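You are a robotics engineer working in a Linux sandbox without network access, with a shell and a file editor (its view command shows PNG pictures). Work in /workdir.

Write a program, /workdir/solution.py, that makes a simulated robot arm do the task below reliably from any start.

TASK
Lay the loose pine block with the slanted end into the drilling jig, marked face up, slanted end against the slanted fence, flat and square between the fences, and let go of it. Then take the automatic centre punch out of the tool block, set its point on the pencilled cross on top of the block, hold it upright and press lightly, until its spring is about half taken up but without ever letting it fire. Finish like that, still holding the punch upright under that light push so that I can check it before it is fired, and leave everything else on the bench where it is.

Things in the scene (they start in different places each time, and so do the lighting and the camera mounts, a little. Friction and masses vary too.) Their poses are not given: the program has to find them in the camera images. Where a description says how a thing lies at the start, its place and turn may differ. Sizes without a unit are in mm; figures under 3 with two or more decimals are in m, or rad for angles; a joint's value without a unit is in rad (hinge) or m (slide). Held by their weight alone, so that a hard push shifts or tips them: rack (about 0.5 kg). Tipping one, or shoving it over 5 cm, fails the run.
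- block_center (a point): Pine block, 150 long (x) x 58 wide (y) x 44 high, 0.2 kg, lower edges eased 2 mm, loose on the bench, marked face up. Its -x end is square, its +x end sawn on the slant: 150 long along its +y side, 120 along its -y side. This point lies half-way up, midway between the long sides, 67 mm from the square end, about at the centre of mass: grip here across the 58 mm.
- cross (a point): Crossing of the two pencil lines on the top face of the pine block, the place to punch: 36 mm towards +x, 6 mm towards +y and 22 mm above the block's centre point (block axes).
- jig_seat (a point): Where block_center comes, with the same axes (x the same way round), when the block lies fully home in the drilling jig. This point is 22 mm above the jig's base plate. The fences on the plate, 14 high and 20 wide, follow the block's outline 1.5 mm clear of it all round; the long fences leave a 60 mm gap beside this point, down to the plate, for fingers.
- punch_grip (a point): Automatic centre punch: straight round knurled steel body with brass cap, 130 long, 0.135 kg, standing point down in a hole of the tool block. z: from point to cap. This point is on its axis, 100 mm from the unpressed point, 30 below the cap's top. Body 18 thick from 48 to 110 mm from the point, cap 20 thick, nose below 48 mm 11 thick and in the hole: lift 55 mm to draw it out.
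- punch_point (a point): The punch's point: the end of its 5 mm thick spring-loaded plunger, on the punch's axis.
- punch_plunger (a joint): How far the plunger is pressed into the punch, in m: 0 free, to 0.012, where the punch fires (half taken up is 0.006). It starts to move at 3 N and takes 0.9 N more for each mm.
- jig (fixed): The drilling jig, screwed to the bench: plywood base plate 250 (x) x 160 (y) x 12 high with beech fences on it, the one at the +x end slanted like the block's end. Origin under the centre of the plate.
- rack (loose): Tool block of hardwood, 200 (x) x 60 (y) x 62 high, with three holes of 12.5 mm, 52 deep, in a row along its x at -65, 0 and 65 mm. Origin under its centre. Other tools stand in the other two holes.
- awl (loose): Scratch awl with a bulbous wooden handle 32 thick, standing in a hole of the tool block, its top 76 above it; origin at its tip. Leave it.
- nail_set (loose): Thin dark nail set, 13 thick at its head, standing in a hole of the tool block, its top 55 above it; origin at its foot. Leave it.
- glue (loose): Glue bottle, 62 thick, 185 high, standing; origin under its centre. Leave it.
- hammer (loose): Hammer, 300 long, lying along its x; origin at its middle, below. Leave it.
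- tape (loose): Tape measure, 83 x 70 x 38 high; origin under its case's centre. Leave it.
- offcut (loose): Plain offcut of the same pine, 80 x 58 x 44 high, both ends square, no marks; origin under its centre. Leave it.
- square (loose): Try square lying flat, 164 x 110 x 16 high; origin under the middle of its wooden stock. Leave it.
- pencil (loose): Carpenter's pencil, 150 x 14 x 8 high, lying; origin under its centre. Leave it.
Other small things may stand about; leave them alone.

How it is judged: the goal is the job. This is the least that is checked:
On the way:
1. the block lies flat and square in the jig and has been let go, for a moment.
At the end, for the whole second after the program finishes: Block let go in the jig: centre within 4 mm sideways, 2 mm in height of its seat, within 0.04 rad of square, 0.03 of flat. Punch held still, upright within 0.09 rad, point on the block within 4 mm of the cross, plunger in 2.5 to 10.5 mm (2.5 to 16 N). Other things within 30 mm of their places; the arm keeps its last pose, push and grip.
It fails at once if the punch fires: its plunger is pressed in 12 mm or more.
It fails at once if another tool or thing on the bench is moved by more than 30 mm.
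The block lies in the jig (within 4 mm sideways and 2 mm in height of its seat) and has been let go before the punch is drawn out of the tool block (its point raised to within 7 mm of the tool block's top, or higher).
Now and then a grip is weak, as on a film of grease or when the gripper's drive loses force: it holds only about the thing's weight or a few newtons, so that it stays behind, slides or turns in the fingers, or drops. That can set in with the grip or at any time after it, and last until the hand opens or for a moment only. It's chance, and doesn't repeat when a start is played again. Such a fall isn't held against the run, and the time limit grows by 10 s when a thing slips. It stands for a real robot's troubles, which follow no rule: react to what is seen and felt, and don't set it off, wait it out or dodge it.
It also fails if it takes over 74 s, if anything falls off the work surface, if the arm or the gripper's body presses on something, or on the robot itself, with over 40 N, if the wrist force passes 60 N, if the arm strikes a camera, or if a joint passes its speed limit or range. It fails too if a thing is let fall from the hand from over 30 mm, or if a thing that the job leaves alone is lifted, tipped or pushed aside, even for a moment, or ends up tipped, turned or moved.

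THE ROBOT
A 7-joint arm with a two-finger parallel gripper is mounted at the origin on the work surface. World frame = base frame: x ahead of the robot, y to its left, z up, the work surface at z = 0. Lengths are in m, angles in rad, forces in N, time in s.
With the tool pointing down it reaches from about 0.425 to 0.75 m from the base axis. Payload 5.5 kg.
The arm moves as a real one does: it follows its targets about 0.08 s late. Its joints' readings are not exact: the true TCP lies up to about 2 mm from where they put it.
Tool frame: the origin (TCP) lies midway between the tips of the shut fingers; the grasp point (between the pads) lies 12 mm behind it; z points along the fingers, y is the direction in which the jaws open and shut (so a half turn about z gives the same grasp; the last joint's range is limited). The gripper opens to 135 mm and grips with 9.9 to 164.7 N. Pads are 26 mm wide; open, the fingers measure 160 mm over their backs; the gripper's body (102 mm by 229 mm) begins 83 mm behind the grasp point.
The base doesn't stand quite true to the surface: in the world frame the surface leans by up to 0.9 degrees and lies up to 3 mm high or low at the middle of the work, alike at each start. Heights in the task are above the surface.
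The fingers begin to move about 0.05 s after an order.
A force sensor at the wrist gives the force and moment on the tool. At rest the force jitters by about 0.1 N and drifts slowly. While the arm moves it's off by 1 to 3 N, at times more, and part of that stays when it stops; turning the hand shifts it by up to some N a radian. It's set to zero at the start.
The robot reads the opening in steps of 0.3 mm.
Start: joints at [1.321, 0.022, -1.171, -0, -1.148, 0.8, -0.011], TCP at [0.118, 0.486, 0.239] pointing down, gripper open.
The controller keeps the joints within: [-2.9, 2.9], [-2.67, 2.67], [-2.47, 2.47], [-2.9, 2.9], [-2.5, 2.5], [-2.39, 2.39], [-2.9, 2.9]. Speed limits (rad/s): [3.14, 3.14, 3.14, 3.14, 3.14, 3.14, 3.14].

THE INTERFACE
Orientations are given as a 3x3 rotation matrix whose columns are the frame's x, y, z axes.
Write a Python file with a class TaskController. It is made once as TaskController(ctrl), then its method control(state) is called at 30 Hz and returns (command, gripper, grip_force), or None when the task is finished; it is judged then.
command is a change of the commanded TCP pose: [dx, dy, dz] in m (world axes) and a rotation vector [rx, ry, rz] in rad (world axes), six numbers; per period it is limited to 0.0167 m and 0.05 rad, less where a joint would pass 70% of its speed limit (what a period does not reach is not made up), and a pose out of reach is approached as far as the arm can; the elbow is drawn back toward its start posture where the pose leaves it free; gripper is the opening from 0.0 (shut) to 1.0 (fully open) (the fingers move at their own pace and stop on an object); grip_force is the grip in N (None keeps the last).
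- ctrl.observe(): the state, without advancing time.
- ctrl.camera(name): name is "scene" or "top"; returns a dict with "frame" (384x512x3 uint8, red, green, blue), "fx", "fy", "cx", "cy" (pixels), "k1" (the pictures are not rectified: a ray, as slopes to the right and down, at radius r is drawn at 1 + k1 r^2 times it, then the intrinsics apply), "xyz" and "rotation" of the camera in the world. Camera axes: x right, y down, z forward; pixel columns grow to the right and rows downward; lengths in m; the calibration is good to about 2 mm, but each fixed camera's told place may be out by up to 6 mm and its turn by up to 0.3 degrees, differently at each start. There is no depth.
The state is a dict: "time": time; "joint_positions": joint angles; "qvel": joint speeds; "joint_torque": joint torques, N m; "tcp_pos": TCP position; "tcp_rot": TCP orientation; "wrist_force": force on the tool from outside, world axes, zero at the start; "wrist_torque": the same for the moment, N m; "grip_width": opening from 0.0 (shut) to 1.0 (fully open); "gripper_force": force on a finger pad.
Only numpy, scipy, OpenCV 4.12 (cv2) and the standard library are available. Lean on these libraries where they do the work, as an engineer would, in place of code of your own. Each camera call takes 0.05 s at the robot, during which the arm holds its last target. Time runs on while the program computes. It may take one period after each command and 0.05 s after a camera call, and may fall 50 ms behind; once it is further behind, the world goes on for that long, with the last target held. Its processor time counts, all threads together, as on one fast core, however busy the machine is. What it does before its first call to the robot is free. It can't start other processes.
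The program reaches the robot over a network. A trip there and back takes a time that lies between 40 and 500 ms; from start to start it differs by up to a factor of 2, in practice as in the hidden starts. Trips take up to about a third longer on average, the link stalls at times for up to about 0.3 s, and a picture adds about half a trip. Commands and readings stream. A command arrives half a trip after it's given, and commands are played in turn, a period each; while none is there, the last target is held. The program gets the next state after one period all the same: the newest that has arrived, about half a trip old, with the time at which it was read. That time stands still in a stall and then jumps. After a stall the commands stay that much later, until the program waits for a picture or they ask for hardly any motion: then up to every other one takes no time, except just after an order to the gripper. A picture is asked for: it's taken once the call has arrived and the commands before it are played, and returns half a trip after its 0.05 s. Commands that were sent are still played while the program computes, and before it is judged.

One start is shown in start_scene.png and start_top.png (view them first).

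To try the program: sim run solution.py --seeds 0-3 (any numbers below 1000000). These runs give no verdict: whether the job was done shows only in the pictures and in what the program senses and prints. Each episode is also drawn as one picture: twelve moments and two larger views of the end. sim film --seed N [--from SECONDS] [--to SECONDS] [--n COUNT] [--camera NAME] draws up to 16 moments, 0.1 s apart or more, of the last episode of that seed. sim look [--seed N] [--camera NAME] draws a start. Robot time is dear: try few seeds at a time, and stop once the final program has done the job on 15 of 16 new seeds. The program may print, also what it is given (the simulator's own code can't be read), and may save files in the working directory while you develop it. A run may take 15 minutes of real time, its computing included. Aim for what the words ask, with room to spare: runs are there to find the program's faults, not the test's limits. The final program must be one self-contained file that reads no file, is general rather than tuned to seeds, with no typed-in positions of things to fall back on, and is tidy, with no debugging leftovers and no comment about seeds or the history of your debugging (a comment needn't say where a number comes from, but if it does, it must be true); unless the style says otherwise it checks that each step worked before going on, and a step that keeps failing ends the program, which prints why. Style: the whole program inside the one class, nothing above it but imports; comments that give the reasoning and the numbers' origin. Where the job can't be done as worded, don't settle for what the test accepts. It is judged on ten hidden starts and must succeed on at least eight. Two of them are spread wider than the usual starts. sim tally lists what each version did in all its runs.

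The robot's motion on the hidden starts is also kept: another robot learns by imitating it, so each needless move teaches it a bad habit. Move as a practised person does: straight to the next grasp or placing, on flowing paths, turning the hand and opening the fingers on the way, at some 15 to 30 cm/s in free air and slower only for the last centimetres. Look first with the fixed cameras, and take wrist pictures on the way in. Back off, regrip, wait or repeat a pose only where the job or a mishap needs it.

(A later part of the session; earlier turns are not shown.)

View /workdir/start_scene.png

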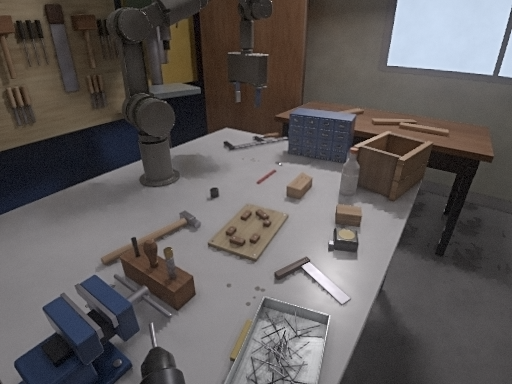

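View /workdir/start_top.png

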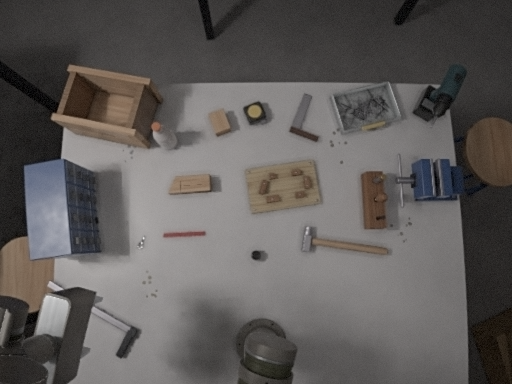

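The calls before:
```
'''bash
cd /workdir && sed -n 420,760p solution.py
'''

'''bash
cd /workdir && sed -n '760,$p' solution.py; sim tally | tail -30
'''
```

```text
        """The last joint's angle for a hand that points down."""
        return (self.bearing(T) - self.heading(T)) % (2 * np.pi) - np.pi

    def sweep(self, start, goal):
        """The hand's turn about the vertical, the way round that keeps the last joint in its range."""
        return self.bearing(goal) - self.bearing(start) - self.wrist(goal) + self.wrist(start)

    @staticmethod
    def hand_points(opening):
        """Points on the underside of the solids of hand_shape: fingertips, carriages, body, housing."""
        half = opening / 2
        return np.array([*product((-0.013, 0.013), np.outer((-1, 1), (half, half + 0.013)).flat, [0]),
                         *product((-0.028, 0, 0.028), np.outer((-1, 1), (half + 0.02, half + 0.042)).flat, [-0.095]),
                         *product(np.linspace(-0.034, 0.034, 5), np.linspace(-0.114, 0.114, 13), [-0.112]),
                         *product((-0.05, -0.068), (-0.013, 0.013), [-0.095])])

    def relief_at(self, relief, xy):
        cells = np.round((xy - self.grid[0, 0]) / self.CELL).astype(int)
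        return relief[cells[..., 0].clip(0, len(relief) - 1), cells[..., 1].clip(0, relief.shape[1] - 1)]

    def overlap(self, T, opening):
        """How much the hand at T reaches into the keep-out map; each point counts up to 10 mm."""
        points = self.apply(np.linalg.inv(self.est["bench"]) @ T, self.hand_points(opening))
        return (self.relief_at(self.keep_out, points[:, :2]) + 0.004 - points[:, 2]).clip(0, 0.01).sum()

    def effort(self, start, goal, opening):
        """A pose's cost in radians of turning. Obstacles and the last joint's end (2.9) outweigh any turn."""
        return (abs(self.sweep(start, goal)) + 400 * self.overlap(goal, opening)
                + 300 * max(0, abs(self.wrist(goal)) - 2.7))

    def stroke(self, seconds, blend=10):
        """Progress from 0 to 1, a value a period: steady speed with soft ramps of `blend` periods."""
        speed = np.convolve(np.ones(max(1, int(np.ceil(seconds * self.RATE)))), np.hanning(blend + 2)[1:-1])
        return np.cumsum(speed) / speed.sum()

    def route(self, goal, cruise, leave=0.0, arrive=0.0, load=np.zeros((0, 3))):
        """TCP poses, one a period, from the present target to the goal.

        The TCP travels at least `cruise` high; it rises straight for `leave` and comes down straight for
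        `arrive`. `load` are points of what it carries. A bow towards the base is taken where that
        saves climbing over something.
        """
        back = np.linalg.inv(self.est["bench"])
        points = np.vstack([self.hand_points(self.opening or self.width()), load])
        routes = [self.route_via(back @ self.target, back @ goal, inward, cruise, leave, arrive, points)
                  for inward in (0, 0.04, 0.08)]
        best = np.argmin([len(route) + 100 * route[:, 2, 3].max() + 2 * k for k, route in enumerate(routes)])
        return self.est["bench"] @ routes[best]

    def route_via(self, start, goal, inward, cruise, leave, arrive, points):
        """Three strokes, up, across and down, overlapped in time as far as the obstacles allow."""
        (a, z0), (b, z1) = ((T[:2, 3], T[2, 3]) for T in (start, goal))
        # Pointing down, the tool cannot come closer to the base than 0.425 m: long moves bow around it.
        middle, reach = (a + b) / 2, np.hypot(*(a + b) / 2)
        bow = middle * (max(reach - inward, min(0.44, np.hypot(*a), np.hypot(*b))) / reach - 1)
        yaw = self.sweep(start, goal)
        tilt = self.difference(np.eye(4), self.frame(turn=(0, 0, -yaw)) @ goal @ np.linalg.inv(start))[3:]

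        def poses(u, z):
            T = np.tile(np.eye(4), (len(u), 1, 1))
            turn = Rotation.from_rotvec(np.outer(u, (0, 0, yaw))) * Rotation.from_rotvec(np.outer(u, tilt))
            T[:, :3, :3] = turn.as_matrix() @ start[:3, :3]
            T[:, :2, 3], T[:, 2, 3] = a + np.outer(u, b - a) + np.outer(4 * u * (1 - u), bow), z
            return T

        # The floor is the least TCP height along the way: 10 mm over obstacles, and a funnel at each end.
        length = np.hypot(np.hypot(*(b - a)), 2.3 * np.hypot(*bow))
        u = self.stroke(max(length / self.SPEED, np.hypot(yaw, np.linalg.norm(tilt)) / self.TURN), 12)
        gone, left = np.array([u, 1 - u]) * (length + 0.1 * abs(yaw))
        swept = self.apply(poses(u, 0), points)
        floor = np.maximum((self.relief_at(self.keep_out, swept[..., :2]) - swept[..., 2]).max(1) + 0.01,
                           np.minimum(cruise, np.minimum(z0 + leave + 0.8 * gone, z1 + arrive + 0.8 * left)))
        floor[np.minimum(gone, left) < 0.001] = -1
        peak = max(z0, z1, floor.max())
        up = np.r_[z0, z0 + (peak - z0) * self.stroke((peak - z0) / self.CLIMB)]
        down = np.r_[0, (peak - z1) * self.stroke((peak - z1) / self.CLIMB)]

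        def height(steps, sink):
            return up.take(steps + 1, mode="clip") - down.take(steps + 1 - sink, mode="clip")

        # The earliest periods at which the strokes across and down can begin and stay above the floor.
        steps = np.arange(len(u))
        wait = next(k for k in range(len(up)) if (up.take(steps + 1 + k, mode="clip") > floor - 1e-6).all())
        sink = next(k for k in range(max(0, wait + len(u) - len(down)), wait + len(u) + 1)
                    if (height(steps + wait, k) > floor - 1e-6).all())
        steps = np.arange(max(len(up) - 1, wait + len(u), sink + len(down) - 1))
        return poses(np.r_[0, u].take(steps + 1 - wait, mode="clip"), height(steps, sink))

    # -------------------------------------------------------------------------------------------- motion

    def send(self, T):
        """The command that takes the commanded pose to T."""
        turn = Rotation.from_matrix(T[:3, :3] @ self.target[:3, :3].T).as_rotvec()
        self.step, self.target = np.r_[T[:3, 3] - self.target[:3, 3], turn], T
        return self.step

    def hold(self, periods):
        for _ in range(periods):
            yield self.send(self.target)

    def brake(self):
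        step = self.step
        for share in (0.75, 0.5, 0.3, 0.15, 0.05):
            T = self.frame(turn=share * step[3:]) @ self.target
            T[:3, 3] = self.target[:3, 3] + share * step[:3]
            yield self.send(T)

    def settle(self):
        """Lets the arm catch up with its target, so that a picture and the readings show the same pose."""
        for _ in range(15):
            if np.linalg.norm(self.tcp()[:3, 3] - self.target[:3, 3]) < 0.004:
                break
            yield self.send(self.target)

    def glide(self, goal, speed):
        """A short straight move."""
        start, move = self.target, self.difference(self.target, goal)
        for s in self.stroke(max(np.linalg.norm(move[:3]) / speed, np.linalg.norm(move[3:]) / 0.8), 6):
            yield self.send(start @ self.frame(s * move[:3], s * move[3:]))

    def follow(self, route, thickness=None):
        """Plays a route, watching the grip on a thing of the given thickness.

        Losing the thing is a mishap. If the finger force sags while the thing is still over the place
        it came from, the hand stops and False is returned. Later on, it is safer to carry on.
        """
        firm_at = self.state["time"]
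        for T in route:
            if thickness:
                if self.state["gripper_force"] > 0.6 * self.grip:
                    firm_at = self.state["time"]
                in_place = np.linalg.norm(self.difference(route[0], T)[:2]) < 0.004
                lifting = in_place and self.level(T) > self.level(self.target)
                if not self.holding(thickness) or lifting and self.state["time"] > firm_at + 0.08:
                    yield from self.brake()
                    self.check_held(thickness)
                    return False
            yield self.send(T)
        return True

    def close_on(self, thickness):
        """Shuts the fingers on a thing. The wrist sensor is zeroed just before the pads meet it."""
        self.opening = 0.0
        self.tare()
        for _ in range(45):
            yield self.send(self.target)
            self.firm_pose, spare = self.tcp(), self.width() - thickness
            if spare > 0.008:
                self.tare()
            elif self.width() < 0.004 or spare < 0.003 and self.state["gripper_force"] > 3:
                break
        if abs(spare) > 0.003:
            raise self.Mishap("the fingers do not close on it")

    def let_go(self, opening):
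        """Waits only until the pads are seen to come away; they open fully as the hand moves on."""
        enough, self.opening = min(self.width() + 0.002, opening - 0.002), opening
        for _ in range(45):
            if self.width() > enough:
                return
            yield self.send(self.target)
        raise self.GiveUp("the fingers do not open")

    def lower(self, goal, pace, beyond, limit, thickness=None, give=False):
        """Goes straight down until the push reaches `limit`, at most to `beyond` below the goal.

        `pace` lists heights above the goal and the speeds there. With `give` the hand yields to sideways
        forces, and 3 N will do once it is down at the goal. Returns whether it stopped on the force, and
        how far it went while meeting resistance.
        """
        up = self.est["bench"][:3, 2]
        height = self.level(self.target) - self.level(goal)
        start = self.difference(self.raised(goal, height), self.target)
        speed, trim, shift, resisted, above = 0.0, np.zeros(3), np.zeros(3), 0.0, height
        for period in range(10 * self.RATE):
            if thickness:
                self.check_held(thickness)
            off, load, push = self.tcp()[:3, 3] - goal[:3, 3] - shift, self.load(), self.push()
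            was, above = above, off @ up
            # The sensor is trusted only at a slow pace, where its zero is also kept up to date.
            if speed < 0.03:
                if push > (3 if give and above < 0.003 else limit):
                    return True, resisted
                if push > 2.5:
                    resisted += was - above
                if np.linalg.norm(load[:3]) < 1.2:
                    self.rest += 0.1 * load
                # Sideways force beyond the sensor's error and friction comes from a guiding edge.
                sideways = load[:3] - push * up
                excess = np.linalg.norm(sideways) - 1.5 - 0.3 * abs(push)
                if give and excess > 0:
                    shift = (shift + min(1e-4 * excess, 3e-4) * sideways / np.linalg.norm(sideways)).clip(-0.004, 0.004)
            if above < -beyond + 0.001:
                break
            # The arm was measured at about 15 N/mm in contact, and its readings trail the commands by about
            # 0.2 s. The target never leads them by much more than that, so a stalled link cannot run it deep.
            speed = min(speed + 0.02, np.interp(height, *pace) * (0.5 if give and push > 3 else 1))
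            height = min(height, max(height - speed / self.RATE, above - 0.0018 - 0.2 * speed))
            # The aim is blended in over six periods; after that, a trim takes out what joint friction leaves.
            if period > 6:
                trim += 0.3 * (np.clip(-0.7 * (off - above * up), -0.0015, 0.0015) - trim)
            left = max(0, 1 - (period + 1) / 6) * start
            yield self.send(self.frame(trim + shift) @ self.raised(goal, height) @ self.frame(left[:3], left[3:]))
        return False, resisted

    # --------------------------------------------------------------------------------- the first look

    def survey(self):
        """Finds the jig, the tool block, the block, the punch and the obstacles before the arm moves."""
        self.target = self.tcp()
        self.declare("bench", self.frame((0, 0, self.BENCH_HEIGHT), self.BENCH_LEAN), [0, 0, 0.0003, 0.0005, 0.0005, 0])
        top, scene = self.picture("top"), self.picture("scene")
        # Largest first, as a smaller outline also fits on part of a larger thing. True fits score over 0.7.
        for name, outline, height, turn, taken in (
                ("jig", self.box(250, 160), 0.012, np.pi, ()),
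                ("rack", self.box(200, 60), 0.062, np.pi, [("jig", 0.1)]),
                ("block", self.BLOCK_OUTLINE, 0.044, 2 * np.pi, [("jig", 0.1), ("rack", 0.06)])):
            score, T = self.search(top, outline, height, turn, taken)
            if score < 0.62:
                raise self.GiveUp("cannot find the %s" % name)
            self.declare(name, T, [0.02, 0.02, 0, 0, 0, 0.2])

        def fit(view, reach, free=None):
            for name, solids in dict(jig=self.plate, rack=self.rack, block=self.block).items():
                others = self.standing(name) + [(["bench", "rack"], self.tools)]
                self.sight(view, ["bench", name], solids, others, reach, creases=reach < 2, wood=True)
            self.solve(free, reach / 4)

        # Coarse to fine: the things to the top camera, the scene camera to the things, then all together.
        fit(top, 4, ["jig", "rack", "block"])
        fit(top, 2, ["jig", "rack", "block"])
        fit(scene, 6, ["scene"])
        fit(scene, 3)
        self.orient_jig(top, scene)
        fit(scene, 1.5)
        fit(top, 1.5)
        self.see_hand(scene, [], (4, 2, 1.5))
        self.hole = self.find_punch(top, scene)
        self.map_obstacles(top, scene)
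        # With the block blanked out, these pictures later tell its edges from those of the standing things.
        for view in top, scene:
            view["image"][self.silhouettes(view, [(["bench", "block"], self.block)], 4)] = view["white"], 0
            self.background[view["camera"]] = view["image"]

    def standing(self, *but):
        """The known things that can hide an edge, as pairs of chain and solids."""
        things = dict(jig=self.plate, rack=self.rack + self.tools, block=self.block)
        return [(["bench", name], solids) for name, solids in things.items() if name not in but]

    def search(self, view, outline, height, turn, taken):
        """The score and pose of the best match of an outline: wood inside it, none in a ring around it."""
        grid = self.grid[40:230, 35:-35]
        wood = np.clip(view["hue"] / 0.14 - 0.3, 0, 1)
        # A cell belongs to a thing's footprint if it looks like wood both at its foot and at its top.
        footprint = np.min([self.sample(wood, self.project(view["camera"], self.apply(
            self.est["bench"], np.dstack([grid, np.full(grid.shape[:2], z)])))) for z in (0, height)], 0)
        # The arm's reach, with some 10 cm to spare each way.
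        allowed = abs(np.linalg.norm(grid, axis=2) - 0.57) < 0.26
        for name, radius in taken:
            allowed &= np.linalg.norm(grid - self.est[name][:2, 3], axis=2) > radius
        outline = np.asarray(outline) / 1e3 / self.CELL
        half = int(np.linalg.norm(outline, axis=1).max()) + 6
        best = (-1, None)
        for yaw in np.arange(0, turn, np.radians(7.5)):
            inside = np.zeros((2 * half + 1,) * 2, np.uint8)
            corners = outline @ self.frame(turn=(0, 0, yaw))[:2, :2].T
            cv2.fillConvexPoly(inside, np.int32(np.round(16 * (corners[:, ::-1] + half))), 1, shift=4)
            ring = cv2.dilate(inside, cv2.getStructuringElement(cv2.MORPH_ELLIPSE, (11, 11))) - inside
            score = cv2.filter2D(footprint, -1, np.float32(inside / inside.sum() - ring / ring.sum())) * allowed
            at = np.unravel_index(score.argmax(), score.shape)
            if score[at] > best[0]:
                best = score[at], self.frame((*grid[at], 0), (0, 0, yaw))
        return best

    def orient_jig(self, *views):
        """The plate looks the same after a half turn; the fences tell which end is the slanted one."""
        ways = np.array([self.est["jig"], self.est["jig"] @ self.frame(turn=(0, 0, np.pi))])
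        scores = sum(self.likeness(self.edge_maps(view), self.fences, self.est["bench"] @ ways) for view in views)
        self.sightings = {key: m for key, m in self.sightings.items() if "jig" not in key}
        self.declare("jig", ways[scores.argmax()], self.prior["jig"][1])

    def find_punch(self, top, scene):
        """The hole with yellow brass where the cap would be (124 to 144 mm up) and grey steel below it."""
        def colour(view, x, heights):
            points = self.apply(self.pose("bench", "rack"), [(x, 0, z) for z in heights])
            return self.sample(view["rgb"], self.project(view["camera"], points)[None])[0].mean(0) / view["white"]

        def score(x):
            brass = sum(colour(view, x, (0.128, 0.135, 0.142)) @ (-0.5, 1, -0.5) for view in (top, scene))
            return brass + 0.3 * colour(scene, x, (0.08, 0.09, 0.1)) @ (-0.6, 0, 1)

        return max(self.HOLES, key=score)

    def map_obstacles(self, *views):
        """A height map of what stands tall enough to meet the gripper's body, 112 mm above the TCP.

        A column counts as filled as far up as both cameras see the same kind of colour in it: blue (the
        vise and the cabinet, from above the vise's low base) or wood (the box).
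        """
        def seen(view, image, cells, z):
            points = self.apply(self.est["bench"], np.c_[self.grid[tuple(cells.T)], np.full(len(cells), z)])
            column, row = self.project(view["camera"], points).round().astype(int).T
            return image[row.clip(0, len(image) - 1), column.clip(0, image.shape[1] - 1)]

        self.relief = np.zeros(self.grid.shape[:2], np.float32)
        everywhere = np.argwhere(np.linalg.norm(self.grid, axis=2) < 0.95)
        for sign, foot, gap in ((-1, 0.085, 9), (1, 0.012, 3)):
            masks = [cv2.morphologyEx(np.uint8(sign * view["hue"] > 0.13), cv2.MORPH_CLOSE, np.ones((gap, gap)))
                     for view in views]
            cells = everywhere
            for z in np.arange(foot, 0.24, 0.008):
                for view, mask in zip(views, masks):
                    cells = cells[seen(view, mask, cells, z) > 0]
                if z > 0.11:
                    self.relief[tuple(cells.T)] = z + 0.008
        for name, solids in (("jig", self.plate), ("rack", self.rack), ("block", self.block)):
            self.relief[cv2.dilate(self.footprint(name, solids[0]), np.ones((9, 9))) > 0] = 0
        # The glue bottle (62 thick, 185 high) is as pale as the bench, but its nozzle is orange.
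        orange = np.min([seen(view, view["rgb"] @ (1, -1, 0) / view["white"], everywhere, 0.178) for view in views], 0)
        if orange.max() > 0.2:
            nozzle = self.grid[tuple(everywhere[orange.argmax()])]
            self.relief[np.linalg.norm(self.grid - nozzle, axis=2) < 0.036] = 0.185
        self.paint("jig", self.plate + self.fences)
        self.paint("rack", self.rack + [tool for x, tool in zip(self.HOLES, self.tools) if x != self.hole])
        # The punch is in the keep-out map only until the next painting, which comes when it is to be taken.
        without_punch = self.relief
        self.paint("rack", self.tools)
        self.relief = without_punch

    def footprint(self, name, solid):
        corners = (self.apply(self.est[name], solid["starts"])[:, :2] - self.grid[0, 0]) / self.CELL
        hull = cv2.convexHull(np.int32(np.round(16 * corners[:, ::-1])))
        return cv2.fillConvexPoly(np.zeros(self.relief.shape, np.uint8), hull, 1, shift=4)

    def paint(self, name, solids):
        """Adds a thing to the height map, and renews the keep-out map: the same, 12 mm wider all round."""
        for solid in solids:
            top = self.apply(self.est[name], solid["starts"])[:, 2].max()
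            self.relief = np.maximum(self.relief, np.float32(top) * self.footprint(name, solid))
        self.keep_out = cv2.dilate(self.relief, cv2.getStructuringElement(cv2.MORPH_ELLIPSE, (7, 7)))
```

```text

    # ----------------------------------------------------------------------------------- looks on the way
    # These use the scene camera, because the arm hides its work from the top one.

    def see_hand(self, view, others, reaches=(2.5, 1.5), holding=None):
        """Fits the hand's outline. Returns its chain, and the hand as a thing that hides others.

        The chain is the read TCP pose and a small error frame of this picture's own; what the errors of
        all pictures have in common goes into the cameras and so into the things.
        """
        self.looks += 1
        hand = [self.tcp(), "hand %d" % self.looks]
        self.declare(hand[1], np.eye(4), [0.0006] * 3 + [0.002] * 3)
        plain, rest = self.hand_shape()
        others = others + [(hand, rest)] + ([(hand + [holding[0]], holding[1])] if holding else [])
        for reach in reaches:
            self.sight(view, hand, plain, others, reach)
            self.solve(scale=reach / 4)
        return hand, [(hand, plain + rest)]

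    def see_block_gripped(self, shift):
        """Measures the block in the fingers while it still lies on the bench."""
        view = self.picture("scene")
        hand, fingers = self.see_hand(view, self.standing())
        # Closing the jaws moves it only sideways: its place lengthwise and its ends' heights are as before,
        # though less surely the further it was drawn.
        points = np.array([(0, 0, 0), (-0.06, 0, 0), (0.06, 0, 0)])
        axes = self.pose("bench", "block")[:3, :3].T[[0, 2, 2]]
        self.ties = [(hand + ["held"], ["bench", "block"], points, axes, 0.0006 + 0.02 * abs(shift))]
        self.solve()
        for reach in (2, 1.5):
            self.sight(view, hand + ["held"], self.block, fingers + self.standing("block"), reach, creases=True)
            self.solve()

    def see_block_carried(self):
        """Measures the hand and the block above the jig. Returns the name of the hand's error frame."""
        view = self.picture("scene")
        hand, fingers = self.see_hand(view, self.standing("block"), holding=("held", self.block))
        moved = self.find_slip(view, hand, "held", self.block, np.arange(-0.006, 0.007, 0.003),
                               np.arange(0, 0.026, 0.0025), np.arange(-0.4, 0.41, 0.04))
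        if moved is None:
            self.declare("slip", np.eye(4), [0.0005, 0, 0.002, 0, 0.01, 0])
        else:
            print("Block: it has moved in the fingers; allowing for that")
            self.declare("slip", np.linalg.inv(self.est["held"]) @ moved, [0.003, 0, 0.003, 0, 0.04, 0])
        for reach in (1.5, 1.2):
            self.sight(view, hand + ["held", "slip"], self.block, fingers + self.standing("block"), reach, creases=True)
            self.solve(scale=reach / 4)
        return hand[1]

    def see_punch(self):
        """Measures the hand, the punch in it and the block below. Returns the hand's error frame's name."""
        view = self.picture("scene")
        hand, fingers = self.see_hand(view, self.standing())
        moved = self.find_slip(view, hand, "punch", self.punch, np.arange(-0.006, 0.007, 0.002), [0],
                               np.arange(-0.3, 0.31, 0.02))
        # Unless it has moved, all pictures of this grip count together: highlights can mislead a single one.
        if moved is not None:
            self.declare("punch", moved, [0.003, 0, 0, 0, 0.04, 0])
        # Its visible parts are only a few pixels long, so their edges are sampled closely.
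        for reach in (2, 1.2):
            self.sight(view, hand + ["punch"], self.punch, fingers, reach, spacing=1.5)
            self.solve(["punch"], 0.6)
        others = fingers + [(hand + ["punch"], self.punch), (["bench", "jig"], self.fences)] + self.standing("block")
        self.sight(view, ["bench", "block"], self.block, others, 1.2, creases=True)
        self.solve()
        return hand[1]

    def find_slip(self, view, hand, name, solids, slides, drops, turns):
        """Tries the moves that a thing can make between flat pads, which are beyond an edge fit's reach.

        Returns its new pose in the hand, or None unless that fits 15 % better than the old one; by chance
        alone the best of the moves gains up to about 4 %.
        """
        moves = np.array([(0, 0, 0), *product(slides, drops, turns)])
        T, pads = np.tile(np.eye(4), (len(moves), 1, 1)), np.array([0, 0, -0.012])
        T[:, :3, :3] = Rotation.from_euler("y", moves[:, 2]).as_matrix()
        T[:, :3, 3] = np.insert(moves[:, :2], 1, 0, axis=1) + pads - T[:, :3, :3] @ pads
        side = np.sign(self.apply(np.linalg.inv(self.tcp()), self.est["scene"][:3, 3])[1])
        in_front = [solid for solid in sum(self.hand_shape(), []) if solid["centre"][1] * side > -0.02]
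        poses = T @ self.est[name]
        scores = self.likeness(self.edge_maps(view, True, [(hand, in_front)]), solids, self.pose(*hand) @ poses)
        return poses[scores.argmax()] if scores.max() > 1.15 * scores[0] else None

    def find_resting(self, last, views):
        """The pose and score of the loose block, within 60 mm and 0.6 rad of the pose `last`.

        Only its place and turn are searched for. Its height and tilt are those at which it would come to
        rest there on the height map, say with one end on a fence.
        """
        maps = [self.edge_maps(view, True, [([self.tcp()], sum(self.hand_shape(), []))]) for view in views]

        def resting(places, steps):
            T = np.tile(np.eye(4), (len(places), 1, 1))
            T[:, :2, 3], T[:, :3, :3] = places[:, :2], Rotation.from_euler("z", places[:, 2]).as_matrix()
            ground = self.relief_at(self.relief, self.apply(T, self.underside)[..., :2]).clip(max=0.062)
            # Of all slopes, the one that lets its centre lie lowest; a small bias prefers flat ones.
            slopes = np.array(list(product(np.linspace(-0.3, 0.3, steps), np.linspace(-0.5, 0.5, steps))))
            rises = np.float32(slopes @ self.underside[:, :2].T)
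            lifts = np.array([(ground - rise).max(1) for rise in rises]) + 0.002 * abs(slopes).sum(1)[:, None]
            tilts = Rotation.from_euler("yx", np.arctan(slopes[lifts.argmin(0)]) * (-1, 1))
            T[:, 2, 3], T[:, :3, :3] = lifts.min(0), T[:, :3, :3] @ tilts.as_matrix()
            return self.est["bench"] @ T

        def scores(poses):
            return np.mean([self.likeness(m, self.block, poses) for m in maps], 0)

        def misfit(places, steps=17):
            return -scores(resting(places.T, steps))

        last = np.linalg.inv(self.est["bench"]) @ last
        centre, span = np.r_[last[:2, 3], np.arctan2(last[1, 0], last[0, 0])], np.array([0.06, 0.06, 0.6])
        guesses = centre + span * np.mgrid[-1:1:19j, -1:1:19j, -1:1:13j].reshape(3, -1).T
        best = guesses[np.argsort(misfit(guesses.T, 7))[:40]]
        fit = differential_evolution(misfit, np.c_[centre - 1.2 * span, centre + 1.2 * span], init=best, maxiter=12,
                                     tol=0, rng=0, polish=False, vectorized=True, updating="deferred")
        # The seat is too tight a place for the map's cells and the search, so it is tried on its own.
        seats = self.seat() @ np.array([self.frame((x, y, 0)) for x, y in product((0, -0.001, 0.001), repeat=2)])
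        seated = scores(seats).max()
        return (self.seat(), seated) if seated > -fit.fun - 0.01 else (resting(fit.x[None], 33)[0], -fit.fun)

    # -------------------------------------------------------------------------------------------- vision

    def picture(self, camera):
        """A picture as brightness and warmth (red minus blue, with the bench taken as neutral)."""
        shot = self.ctrl.camera(camera)
        self.state = self.ctrl.observe()
        # All commands have been played by now. If the arm could not follow them, go on from where it is.
        behind = self.difference(self.target, self.tcp())
        if np.linalg.norm(behind[:3]) > 0.012 or np.linalg.norm(behind[3:]) > 0.06:
            self.target = self.tcp()
        if camera not in self.est:
            told = np.eye(4)
            told[:3, :3], told[:3, 3] = shot["rotation"], shot["xyz"]
            # Spreads of about half the largest errors that are stated: 6 mm and 0.3 degrees.
            self.declare(camera, told, [0.003] * 6)
            self.lens[camera] = (shot["fx"], shot["fy"]), (shot["cx"], shot["cy"]), shot["k1"]
        rgb = shot["frame"].astype(np.float32)
        luma, warmth = cv2.cvtColor(rgb, cv2.COLOR_RGB2GRAY), rgb[..., 0] - rgb[..., 2]
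        bench = self.project(camera, np.mgrid[0.25:0.75:0.02, -0.45:0.45:0.02, 0:1].reshape(3, -1).T)[None]
        warmth -= np.median(self.sample(warmth / (luma + 1), bench)) * luma
        return dict(camera=camera, rgb=rgb, white=np.median(self.sample(luma, bench)), image=np.dstack([luma, warmth]),
                    hue=warmth / (cv2.GaussianBlur(luma, None, 1.2) + 5))

    @staticmethod
    def sample(image, pixels, how=cv2.INTER_LINEAR):
        return cv2.remap(image, pixels.astype(np.float32), None, how, borderMode=cv2.BORDER_REPLICATE)

    def project(self, camera, points):
        """Pixels of points. The distortion is capped, so that it cannot fold far-off points into the picture."""
        T, (focal, centre, k1) = self.est[camera], self.lens[camera]
        ray = (np.asarray(points) - T[:3, 3]) @ T[:3, :3]
        x, y = ray[..., 0] / ray[..., 2], ray[..., 1] / ray[..., 2]
        stretch = 1 + k1 * np.minimum(x * x + y * y, 2)
        return np.stack([x * stretch * focal[0] + centre[0], y * stretch * focal[1] + centre[1]], -1)

    def across(self, camera, points, normals):
        """The points' places in the picture along their edge normals, and the gradients of these in space."""
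        d = (self.project(camera, points[:, None] + 1e-5 * np.eye(4, 3, -1)) * normals[:, None]).sum(2)
        return d[:, 0], (d[:, 1:] - d[:, :1]) / 1e-5

    def silhouettes(self, view, things, margin):
        mask = np.zeros(view["image"].shape[:2], np.uint8)
        for chain, solids in things:
            for solid in solids:
                corners = self.project(view["camera"], self.apply(self.pose(*chain), solid["starts"]))
                cv2.fillConvexPoly(mask, cv2.convexHull(np.int32(corners.round())), 1)
        return cv2.dilate(mask, np.ones((2 * margin + 1,) * 2)) > 0

    def edge_maps(self, view, only_new=False, in_front=()):
        """Gradient tensors for `likeness`. With `only_new`, edges of the first pictures do not count."""
        images = [view["image"]]
        if only_new:
            before = self.background[view["camera"]]
            images.append(images[0] - before * np.median(images[0][::4, ::4, 0] / (before[::4, ::4, 0] + 1)))
        maps = []
        for image in images:
            gx, gy = (cv2.Scharr(image * np.float32((1, 1.5)), -1, dx, 1 - dx, scale=1 / 32) for dx in (1, 0))
            maps.append(np.dstack([p[..., 0] + p[..., 1] for p in (gy * gy, -2 * gx * gy, gx * gx)]))
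        return view["camera"], maps, np.float32(~self.silhouettes(view, in_front, 1))

    def likeness(self, edge_maps, solids, poses):
        """For each of many poses, from 0 to 1: how much of the solids' edges has contrast across it."""
        camera, maps, open_view = edge_maps
        eyes = np.einsum("nji,nj->ni", poses[:, :3, :3], self.est[camera][:3, 3] - poses[:, :3, 3])
        # Ten pixels of blank edge are added, so that a pose which is all but hidden cannot score well.
        total, weight = 0, 10
        for solid in solids:
            shown = (eyes @ solid["normals"].T > solid["offsets"])[:, solid["faces"]].sum(2)
            # Round solids show only their outline.
            shown = shown == 1 if len(solid["normals"]) > 6 else shown > 0
            used = shown.any(0)
            starts, ends = (np.float32(self.project(camera, self.apply(poses, solid[k][used])))
                            for k in ("starts", "ends"))
            run = ends - starts
            length = np.hypot(run[..., 0], run[..., 1]) + 1e-6
            x, y = run[..., 0] / length, run[..., 1] / length
            for t in np.linspace(0.08, 0.92, 7):
                found = [self.sample(m, starts + t * run) for m in maps]
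                energy = np.min([f[..., 0] * x * x + f[..., 1] * x * y + f[..., 2] * y * y for f in found], 0)
                strength = np.sqrt(energy.clip(0))
                share = shown[:, used] * length * self.sample(open_view, starts + t * run) / 7
                total += (share * strength / (strength + 8)).sum(1)
                weight += share.sum(1)
        return total / weight

    def hidden(self, camera, points, things):
        """Whether the ray from each point to the camera passes through one of the things."""
        covered = np.zeros(len(points), bool)
        for chain, solids in things:
            back = np.linalg.inv(self.pose(*chain))
            local, eye = self.apply(back, points), self.apply(back, self.est[camera][:3, 3])
            for solid in solids:
                a, b = (p @ solid["normals"].T - solid["offsets"] + 2e-4 for p in (local, eye))
                t = a / (a - b + 1e-12)
                covered |= np.where(a > b, t, 0).max(1).clip(0) < np.where(a <= b, t, 1).min(1).clip(max=1)
        return covered

    def edges(self, camera, chain, solids, others, creases, spacing):
        """Points on the visible edges, their outward normals in the picture, weights, and which are creases.

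        The points of one edge share its errors, so together they weigh no more than two.
        """
        T, eye = self.pose(*chain), self.est[camera]
        rows = [np.zeros((0, 7))]
        for solid in solids:
            facing = solid["normals"] @ self.apply(np.linalg.inv(T), eye[:3, 3]) > solid["offsets"]
            shown = facing[solid["faces"]].sum(1)
            starts, ends, centre = (self.project(camera, self.apply(T, solid[k])) for k in ("starts", "ends", "centre"))
            for e in np.flatnonzero((shown == 1) | (shown == 2) & creases):
                run = ends[e] - starts[e]
                length = np.hypot(*run)
                n = int(length / spacing - 0.5)
                if n > 0:
                    normal = np.array([run[1], -run[0]]) / length
                    normal *= np.copysign(1, normal @ (starts[e] - centre))
                    t = 0.5 + (np.arange(n) - (n - 1) / 2) * spacing / length
                    points = solid["starts"][e] + t[:, None] * (solid["ends"][e] - solid["starts"][e])
                    rows.append(np.c_[points, np.tile([*normal, min(1, 2 / n), shown[e] - 1], (n, 1))])
        rows = np.vstack(rows)
        points = self.apply(T, rows[:, :3])
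        # Points within two pixels of another thing's cover are left out too: its edge would be taken.
        pixel = np.linalg.norm(points - eye[:3, 3], axis=1)[:, None] / self.lens[camera][0][0]
        aside = np.vstack([points + k * pixel * (rows[:, 3:5] @ eye[:3, :2].T) for k in (-2, 0, 2)])
        covered = self.hidden(camera, aside, others).reshape(3, -1).any(0)
        rows = rows[~covered & ~self.hidden(camera, points, [(chain, solids)])]
        return rows[:, :3], rows[:, 3:5], rows[:, 5], rows[:, 6] > 0

    def contrast(self, view, pixels, normals, reach, wood):
        """Edge strength along each normal, in quarter pixels, up to `reach` pixels each way.

        Wood on the bench is outlined by its fall in warmth alone, which its shadow does not share. The
        pictures' colour is more blurred than their brightness, hence the wider filter for it.
        """
        t = np.arange(-reach - 4, reach + 4.1, 0.25)
        line = pixels[:, None] + t[:, None] * normals[:, None]
        along = (normals[:, ::-1] * (1, -1))[:, None]
        profile = np.mean([self.sample(view["image"], line + k * along, cv2.INTER_CUBIC)
                           for k in (-1.5, -0.5, 0.5, 1.5)], 0)
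        light, warm = (4 * gaussian_filter1d(profile[..., c], s, order=1)[:, 16:-16] for c, s in ((0, 2), (1, 6)))
        return t[16:-16], np.where(wood[:, None], -3 * warm.clip(max=0), np.hypot(light, 2 * warm))

    def sight(self, view, chain, solids, others, reach, creases=False, wood=False, spacing=4):
        """Measures where a thing's edges lie, within `reach` pixels of their expected places, for `solve`."""
        camera = view["camera"]
        points, normals, weight, crease = self.edges(camera, chain, solids, others, creases, spacing)
        key = (camera, *(link for link in chain if isinstance(link, str)))
        self.sightings.pop(key, None)
        if len(points) < 3:
            return
        T = self.pose(*chain)
        world = self.apply(T, points)
        across, gradient = self.across(camera, world, normals)
        t, g = self.contrast(view, self.project(camera, world), normals, reach, wood & ~crease)
        # The strongest peak, favouring near ones, refined by a parabola; a faint one is noise.
        peaks = (g[:, 1:-1] >= g[:, :-2]) & (g[:, 1:-1] > g[:, 2:])
        merit = peaks * g[:, 1:-1] * np.exp(-0.5 * (t[1:-1] / reach) ** 2)
        best = merit.argmax(1) + 1
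        a, b, c = (g[np.arange(len(g)), best + k] for k in (-1, 0, 1))
        offset = t[best] + np.clip((a - c) / (2 * (a - 2 * b + c) - 1e-9), -0.5, 0.5) / 4
        ok = merit.max(1) > 5
        if wood:
            # A crease needs a side face wide enough to be seen, and the foot of such a face is dim.
            wide = abs(gradient @ T[:3, 2]) * 2 * solids[0]["centre"][2] > 2.5
            ok &= ~crease | wide
            weight = weight * np.where((points[:, 2] < 1e-3) & wide, 0.3, 1)
        # An edge is taken to be good to 0.14 pixels, or to 0.2 where the blurred colour is relied on.
        weight = weight / (0.2 if wood else 0.14) ** 2
        self.sightings[key] = dict(camera=camera, chain=chain, points=points[ok], normals=normals[ok], rim=~crease[ok],
                                   found=(across + offset)[ok], weight=weight[ok], swell=0.0)

    # ----------------------------------------------------------------------------------------- estimator

    def declare(self, name, T, spread):
        """Starts a frame at T, trusted to `spread` (shifts, then turns, in its own axes; 0 fixes one).

        If the name is in use, the thing has moved. Its old frame lives on under another name with all
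        that was measured of it, since that still tells where the cameras are.
        """
        if name in self.est:
            old = "%s, earlier %d" % (name, len(self.est))
            self.est[old], self.prior[old] = self.est[name], self.prior[name]

            def renamed(links):
                return [old if isinstance(link, str) and link == name else link for link in links]

            self.sightings = {tuple(renamed(key)): dict(m, chain=renamed(m["chain"]))
                              for key, m in self.sightings.items()}
            self.ties = [(renamed(one), renamed(other), *rest) for one, other, *rest in self.ties]
        self.est[name], self.prior[name] = T.copy(), (T.copy(), np.maximum(spread, 1e-6))

    def pose(self, *chain):
        """The product of a chain, whose links are names of frames or fixed matrices."""
        T = np.eye(4)
        for link in chain:
            T = T @ (self.est[link] if isinstance(link, str) else link)
        return T

    def solve(self, free=None, scale=0.4):
        """Fits the frames (all, or those in `free`) to their priors, the sightings and the ties.

        Three Gauss-Newton steps with exact Jacobians are quick enough to run while the arm waits. An edge
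        more than `scale` pixels off counts ever less. Blur makes an outline look a little too large or
        small all round, so each sighting has a swell (about 0.3 pixels) that is eliminated on the way.
        """
        free = free or list(self.est)
        slot = {name: slice(6 * i, 6 * i + 6) for i, name in enumerate(free)}

        def jacobian(chain, points, gradient):
            J, F = np.zeros((len(points), 6 * len(free))), np.eye(4)
            for link in chain:
                F = F @ self.pose(link)
                if isinstance(link, str) and link in slot:
                    J[:, slot[link]] = np.c_[gradient @ F[:3, :3], np.cross(points - F[:3, 3], gradient) @ F[:3, :3]]
            return J

        for _ in range(3):
            weight = np.concatenate([self.prior[name][1] for name in free]) ** -2
            H = np.diag(weight)
            g = -weight * np.concatenate([self.difference(self.prior[name][0], self.est[name]) for name in free])
            for m in self.sightings.values():
                points = self.apply(self.pose(*m["chain"]), m["points"])
                across, gradient = self.across(m["camera"], points, m["normals"])
                miss = m["found"] - across
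                J = jacobian(m["chain"], points, gradient) - jacobian([m["camera"]], points, gradient)
                w = m["weight"] / (1 + ((miss - m["swell"] * m["rim"]) / scale) ** 2)
                rim = w * m["rim"]
                total, common = rim.sum() + 0.3 ** -2, J.T @ rim
                m["swell"] = rim @ miss / total
                H += J.T @ (J * w[:, None]) - np.outer(common, common) / total
                g += J.T @ (w * miss) - common * m["swell"]
            # A tie says that two chains put the same points at the same place along given directions.
            for one, other, points, directions, spread in self.ties:
                a, b = self.apply(self.pose(*one), points), self.apply(self.pose(*other), points)
                J = (jacobian(one, a, directions) - jacobian(other, b, directions)) / spread
                H += J.T @ J
                g += J.T @ ((b - a) * directions).sum(1) / spread
            step = np.linalg.solve(H, g)
            for name in free:
                self.est[name] = self.est[name] @ self.frame(*step[slot[name]].reshape(2, 3))

    # ------------------------------------------------------------------------------------------ geometry

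    @staticmethod
    def frame(at=(0, 0, 0), turn=(0, 0, 0)):
        T = np.eye(4)
        T[:3, :3], T[:3, 3] = cv2.Rodrigues(np.array(turn, float))[0], at
        return T

    @staticmethod
    def apply(T, points):
        """Points moved by one pose, or by each of a stack of poses."""
        shift = T[:, None, :3, 3] if T.ndim == 3 else T[:3, 3]
        return np.asarray(points) @ np.swapaxes(T[..., :3, :3], -1, -2) + shift

    @staticmethod
    def difference(A, B):
        """B as seen from A: shift and rotation vector."""
        D = np.linalg.inv(A) @ B
        return np.r_[D[:3, 3], Rotation.from_matrix(D[:3, :3]).as_rotvec()]

    @staticmethod
    def box(length, width, x=0, y=0):
        return np.array([(-1, -1), (1, -1), (1, 1), (-1, 1)]) * (length, width) / 2 + (x, y)

    @staticmethod
    def disc(diameter, x=0):
        a = np.arange(16) * np.pi / 8
        return np.c_[np.cos(a), np.sin(a)] * diameter / 2 + (x, 0)

    @staticmethod
    def prism(outline, bottom, top):
        """A convex solid from an anticlockwise outline in mm: its planes, its edges and their two faces."""
        outline = np.asarray(outline) / 1e3
        n = len(outline)
        i, j = np.arange(n), (np.arange(n) + 1) % n
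        low, high = (np.c_[outline, np.full(n, z / 1e3)] for z in (bottom, top))
        sides = np.cross(low[j] - low, (0, 0, 1))
        normals = np.vstack([sides / np.linalg.norm(sides, axis=1)[:, None], (0, 0, 1), (0, 0, -1)])
        return dict(normals=normals, offsets=(normals * np.vstack([low, high[0], low[0]])).sum(1),
                    starts=np.vstack([high, low, low[j]]), ends=np.vstack([high[j], low[j], high[j]]),
                    faces=np.c_[np.tile(i, 3), np.r_[np.full(n, n), np.full(n, n + 1), j]],
                    centre=(low + high).mean(0) / 2)

    def hand_shape(self):
        """The hand's solids in the tool frame: those with plain outlines, and those that only hide things.

        The sizes were fitted to pictures of the hand; the height of the body was set so that seats aimed
        at by sight agree with seats found by feeling for the fences.
        """
        half = 1e3 * self.width() / 2
        rounded = [corner + 12 * np.array([np.cos(a), np.sin(a)]) for k, corner in enumerate(self.box(43, 203))
                   for a in np.pi * (1 + k / 2) + np.linspace(0, np.pi / 2, 4)]
        body = self.prism(rounded, -234, -112)
        fingers = [self.prism(self.box(25, 11.6, 0, s * (half + 7)), -95, 0.5) for s in (-1, 1)]
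        carriages = [self.prism(self.box(56, 42, 0, s * (half + 21)), -112, -95) for s in (-1, 1)]
        housing, cable = self.prism(self.box(36, 30, -51), -150, -95), self.prism(self.box(8, 8, -38, 18), -240, -125)
        return [body] + fingers, carriages + [housing, cable, self.prism(self.disc(60), -400, -234)]
versions 1-9: 54 runs
version 10, dev.py: 1 runs, on seeds 20; peak wrist force 21 N, highest fall 0 mm, largest shift of a thing to be left alone 0 mm
version 11, dev.py: 1 runs, on seeds 21; peak wrist force 14 N, highest fall 0 mm, largest shift of a thing to be left alone 3 mm
version 12, dev.py: 1 runs, on seeds 22; peak wrist force 9 N, highest fall 36 mm, largest shift of a thing to be left alone 0 mm
version 13, dev.py: 1 runs, on seeds 23; peak wrist force 14 N, highest fall 26 mm, largest shift of a thing to be left alone 1 mm
version 14, dev.py: 1 runs, on seeds 24; peak wrist force 18 N, highest fall 2 mm, largest shift of a thing to be left alone 1 mm
version 15, dev.py: 1 runs, on seeds 25; peak wrist force 10 N, highest fall 33 mm, largest shift of a thing to be left alone 0 mm
version 16, dev.py: 2 runs, on seeds 26,29; peak wrist force 20 N, highest fall 0 mm, largest shift of a thing to be left alone 5 mm
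version 17, solution.py: 8 runs, on seeds 100-107; peak wrist force 28 N, highest fall 0 mm, largest shift of a thing to be left alone 2 mm
version 18, dev.py: 2 runs, on seeds 103,107; peak wrist force 22 N, highest fall 0 mm, largest shift of a thing to be left alone 0 mm
version 19, solution.py: 16 runs, on seeds 200-215; peak wrist force 51 N, highest fall 2 mm, largest shift of a thing to be left alone 1 mm
version 20, dev.py: 2 runs, on seeds 8,214; peak wrist force 12 N, highest fall 0 mm, largest shift of a thing to be left alone 1 mm
version 21, solution.py as it stands: 4 runs, on seeds 308,332,341,355; peak wrist force 66 N, highest fall 0 mm, largest shift of a thing to be left alone 1 mm
```

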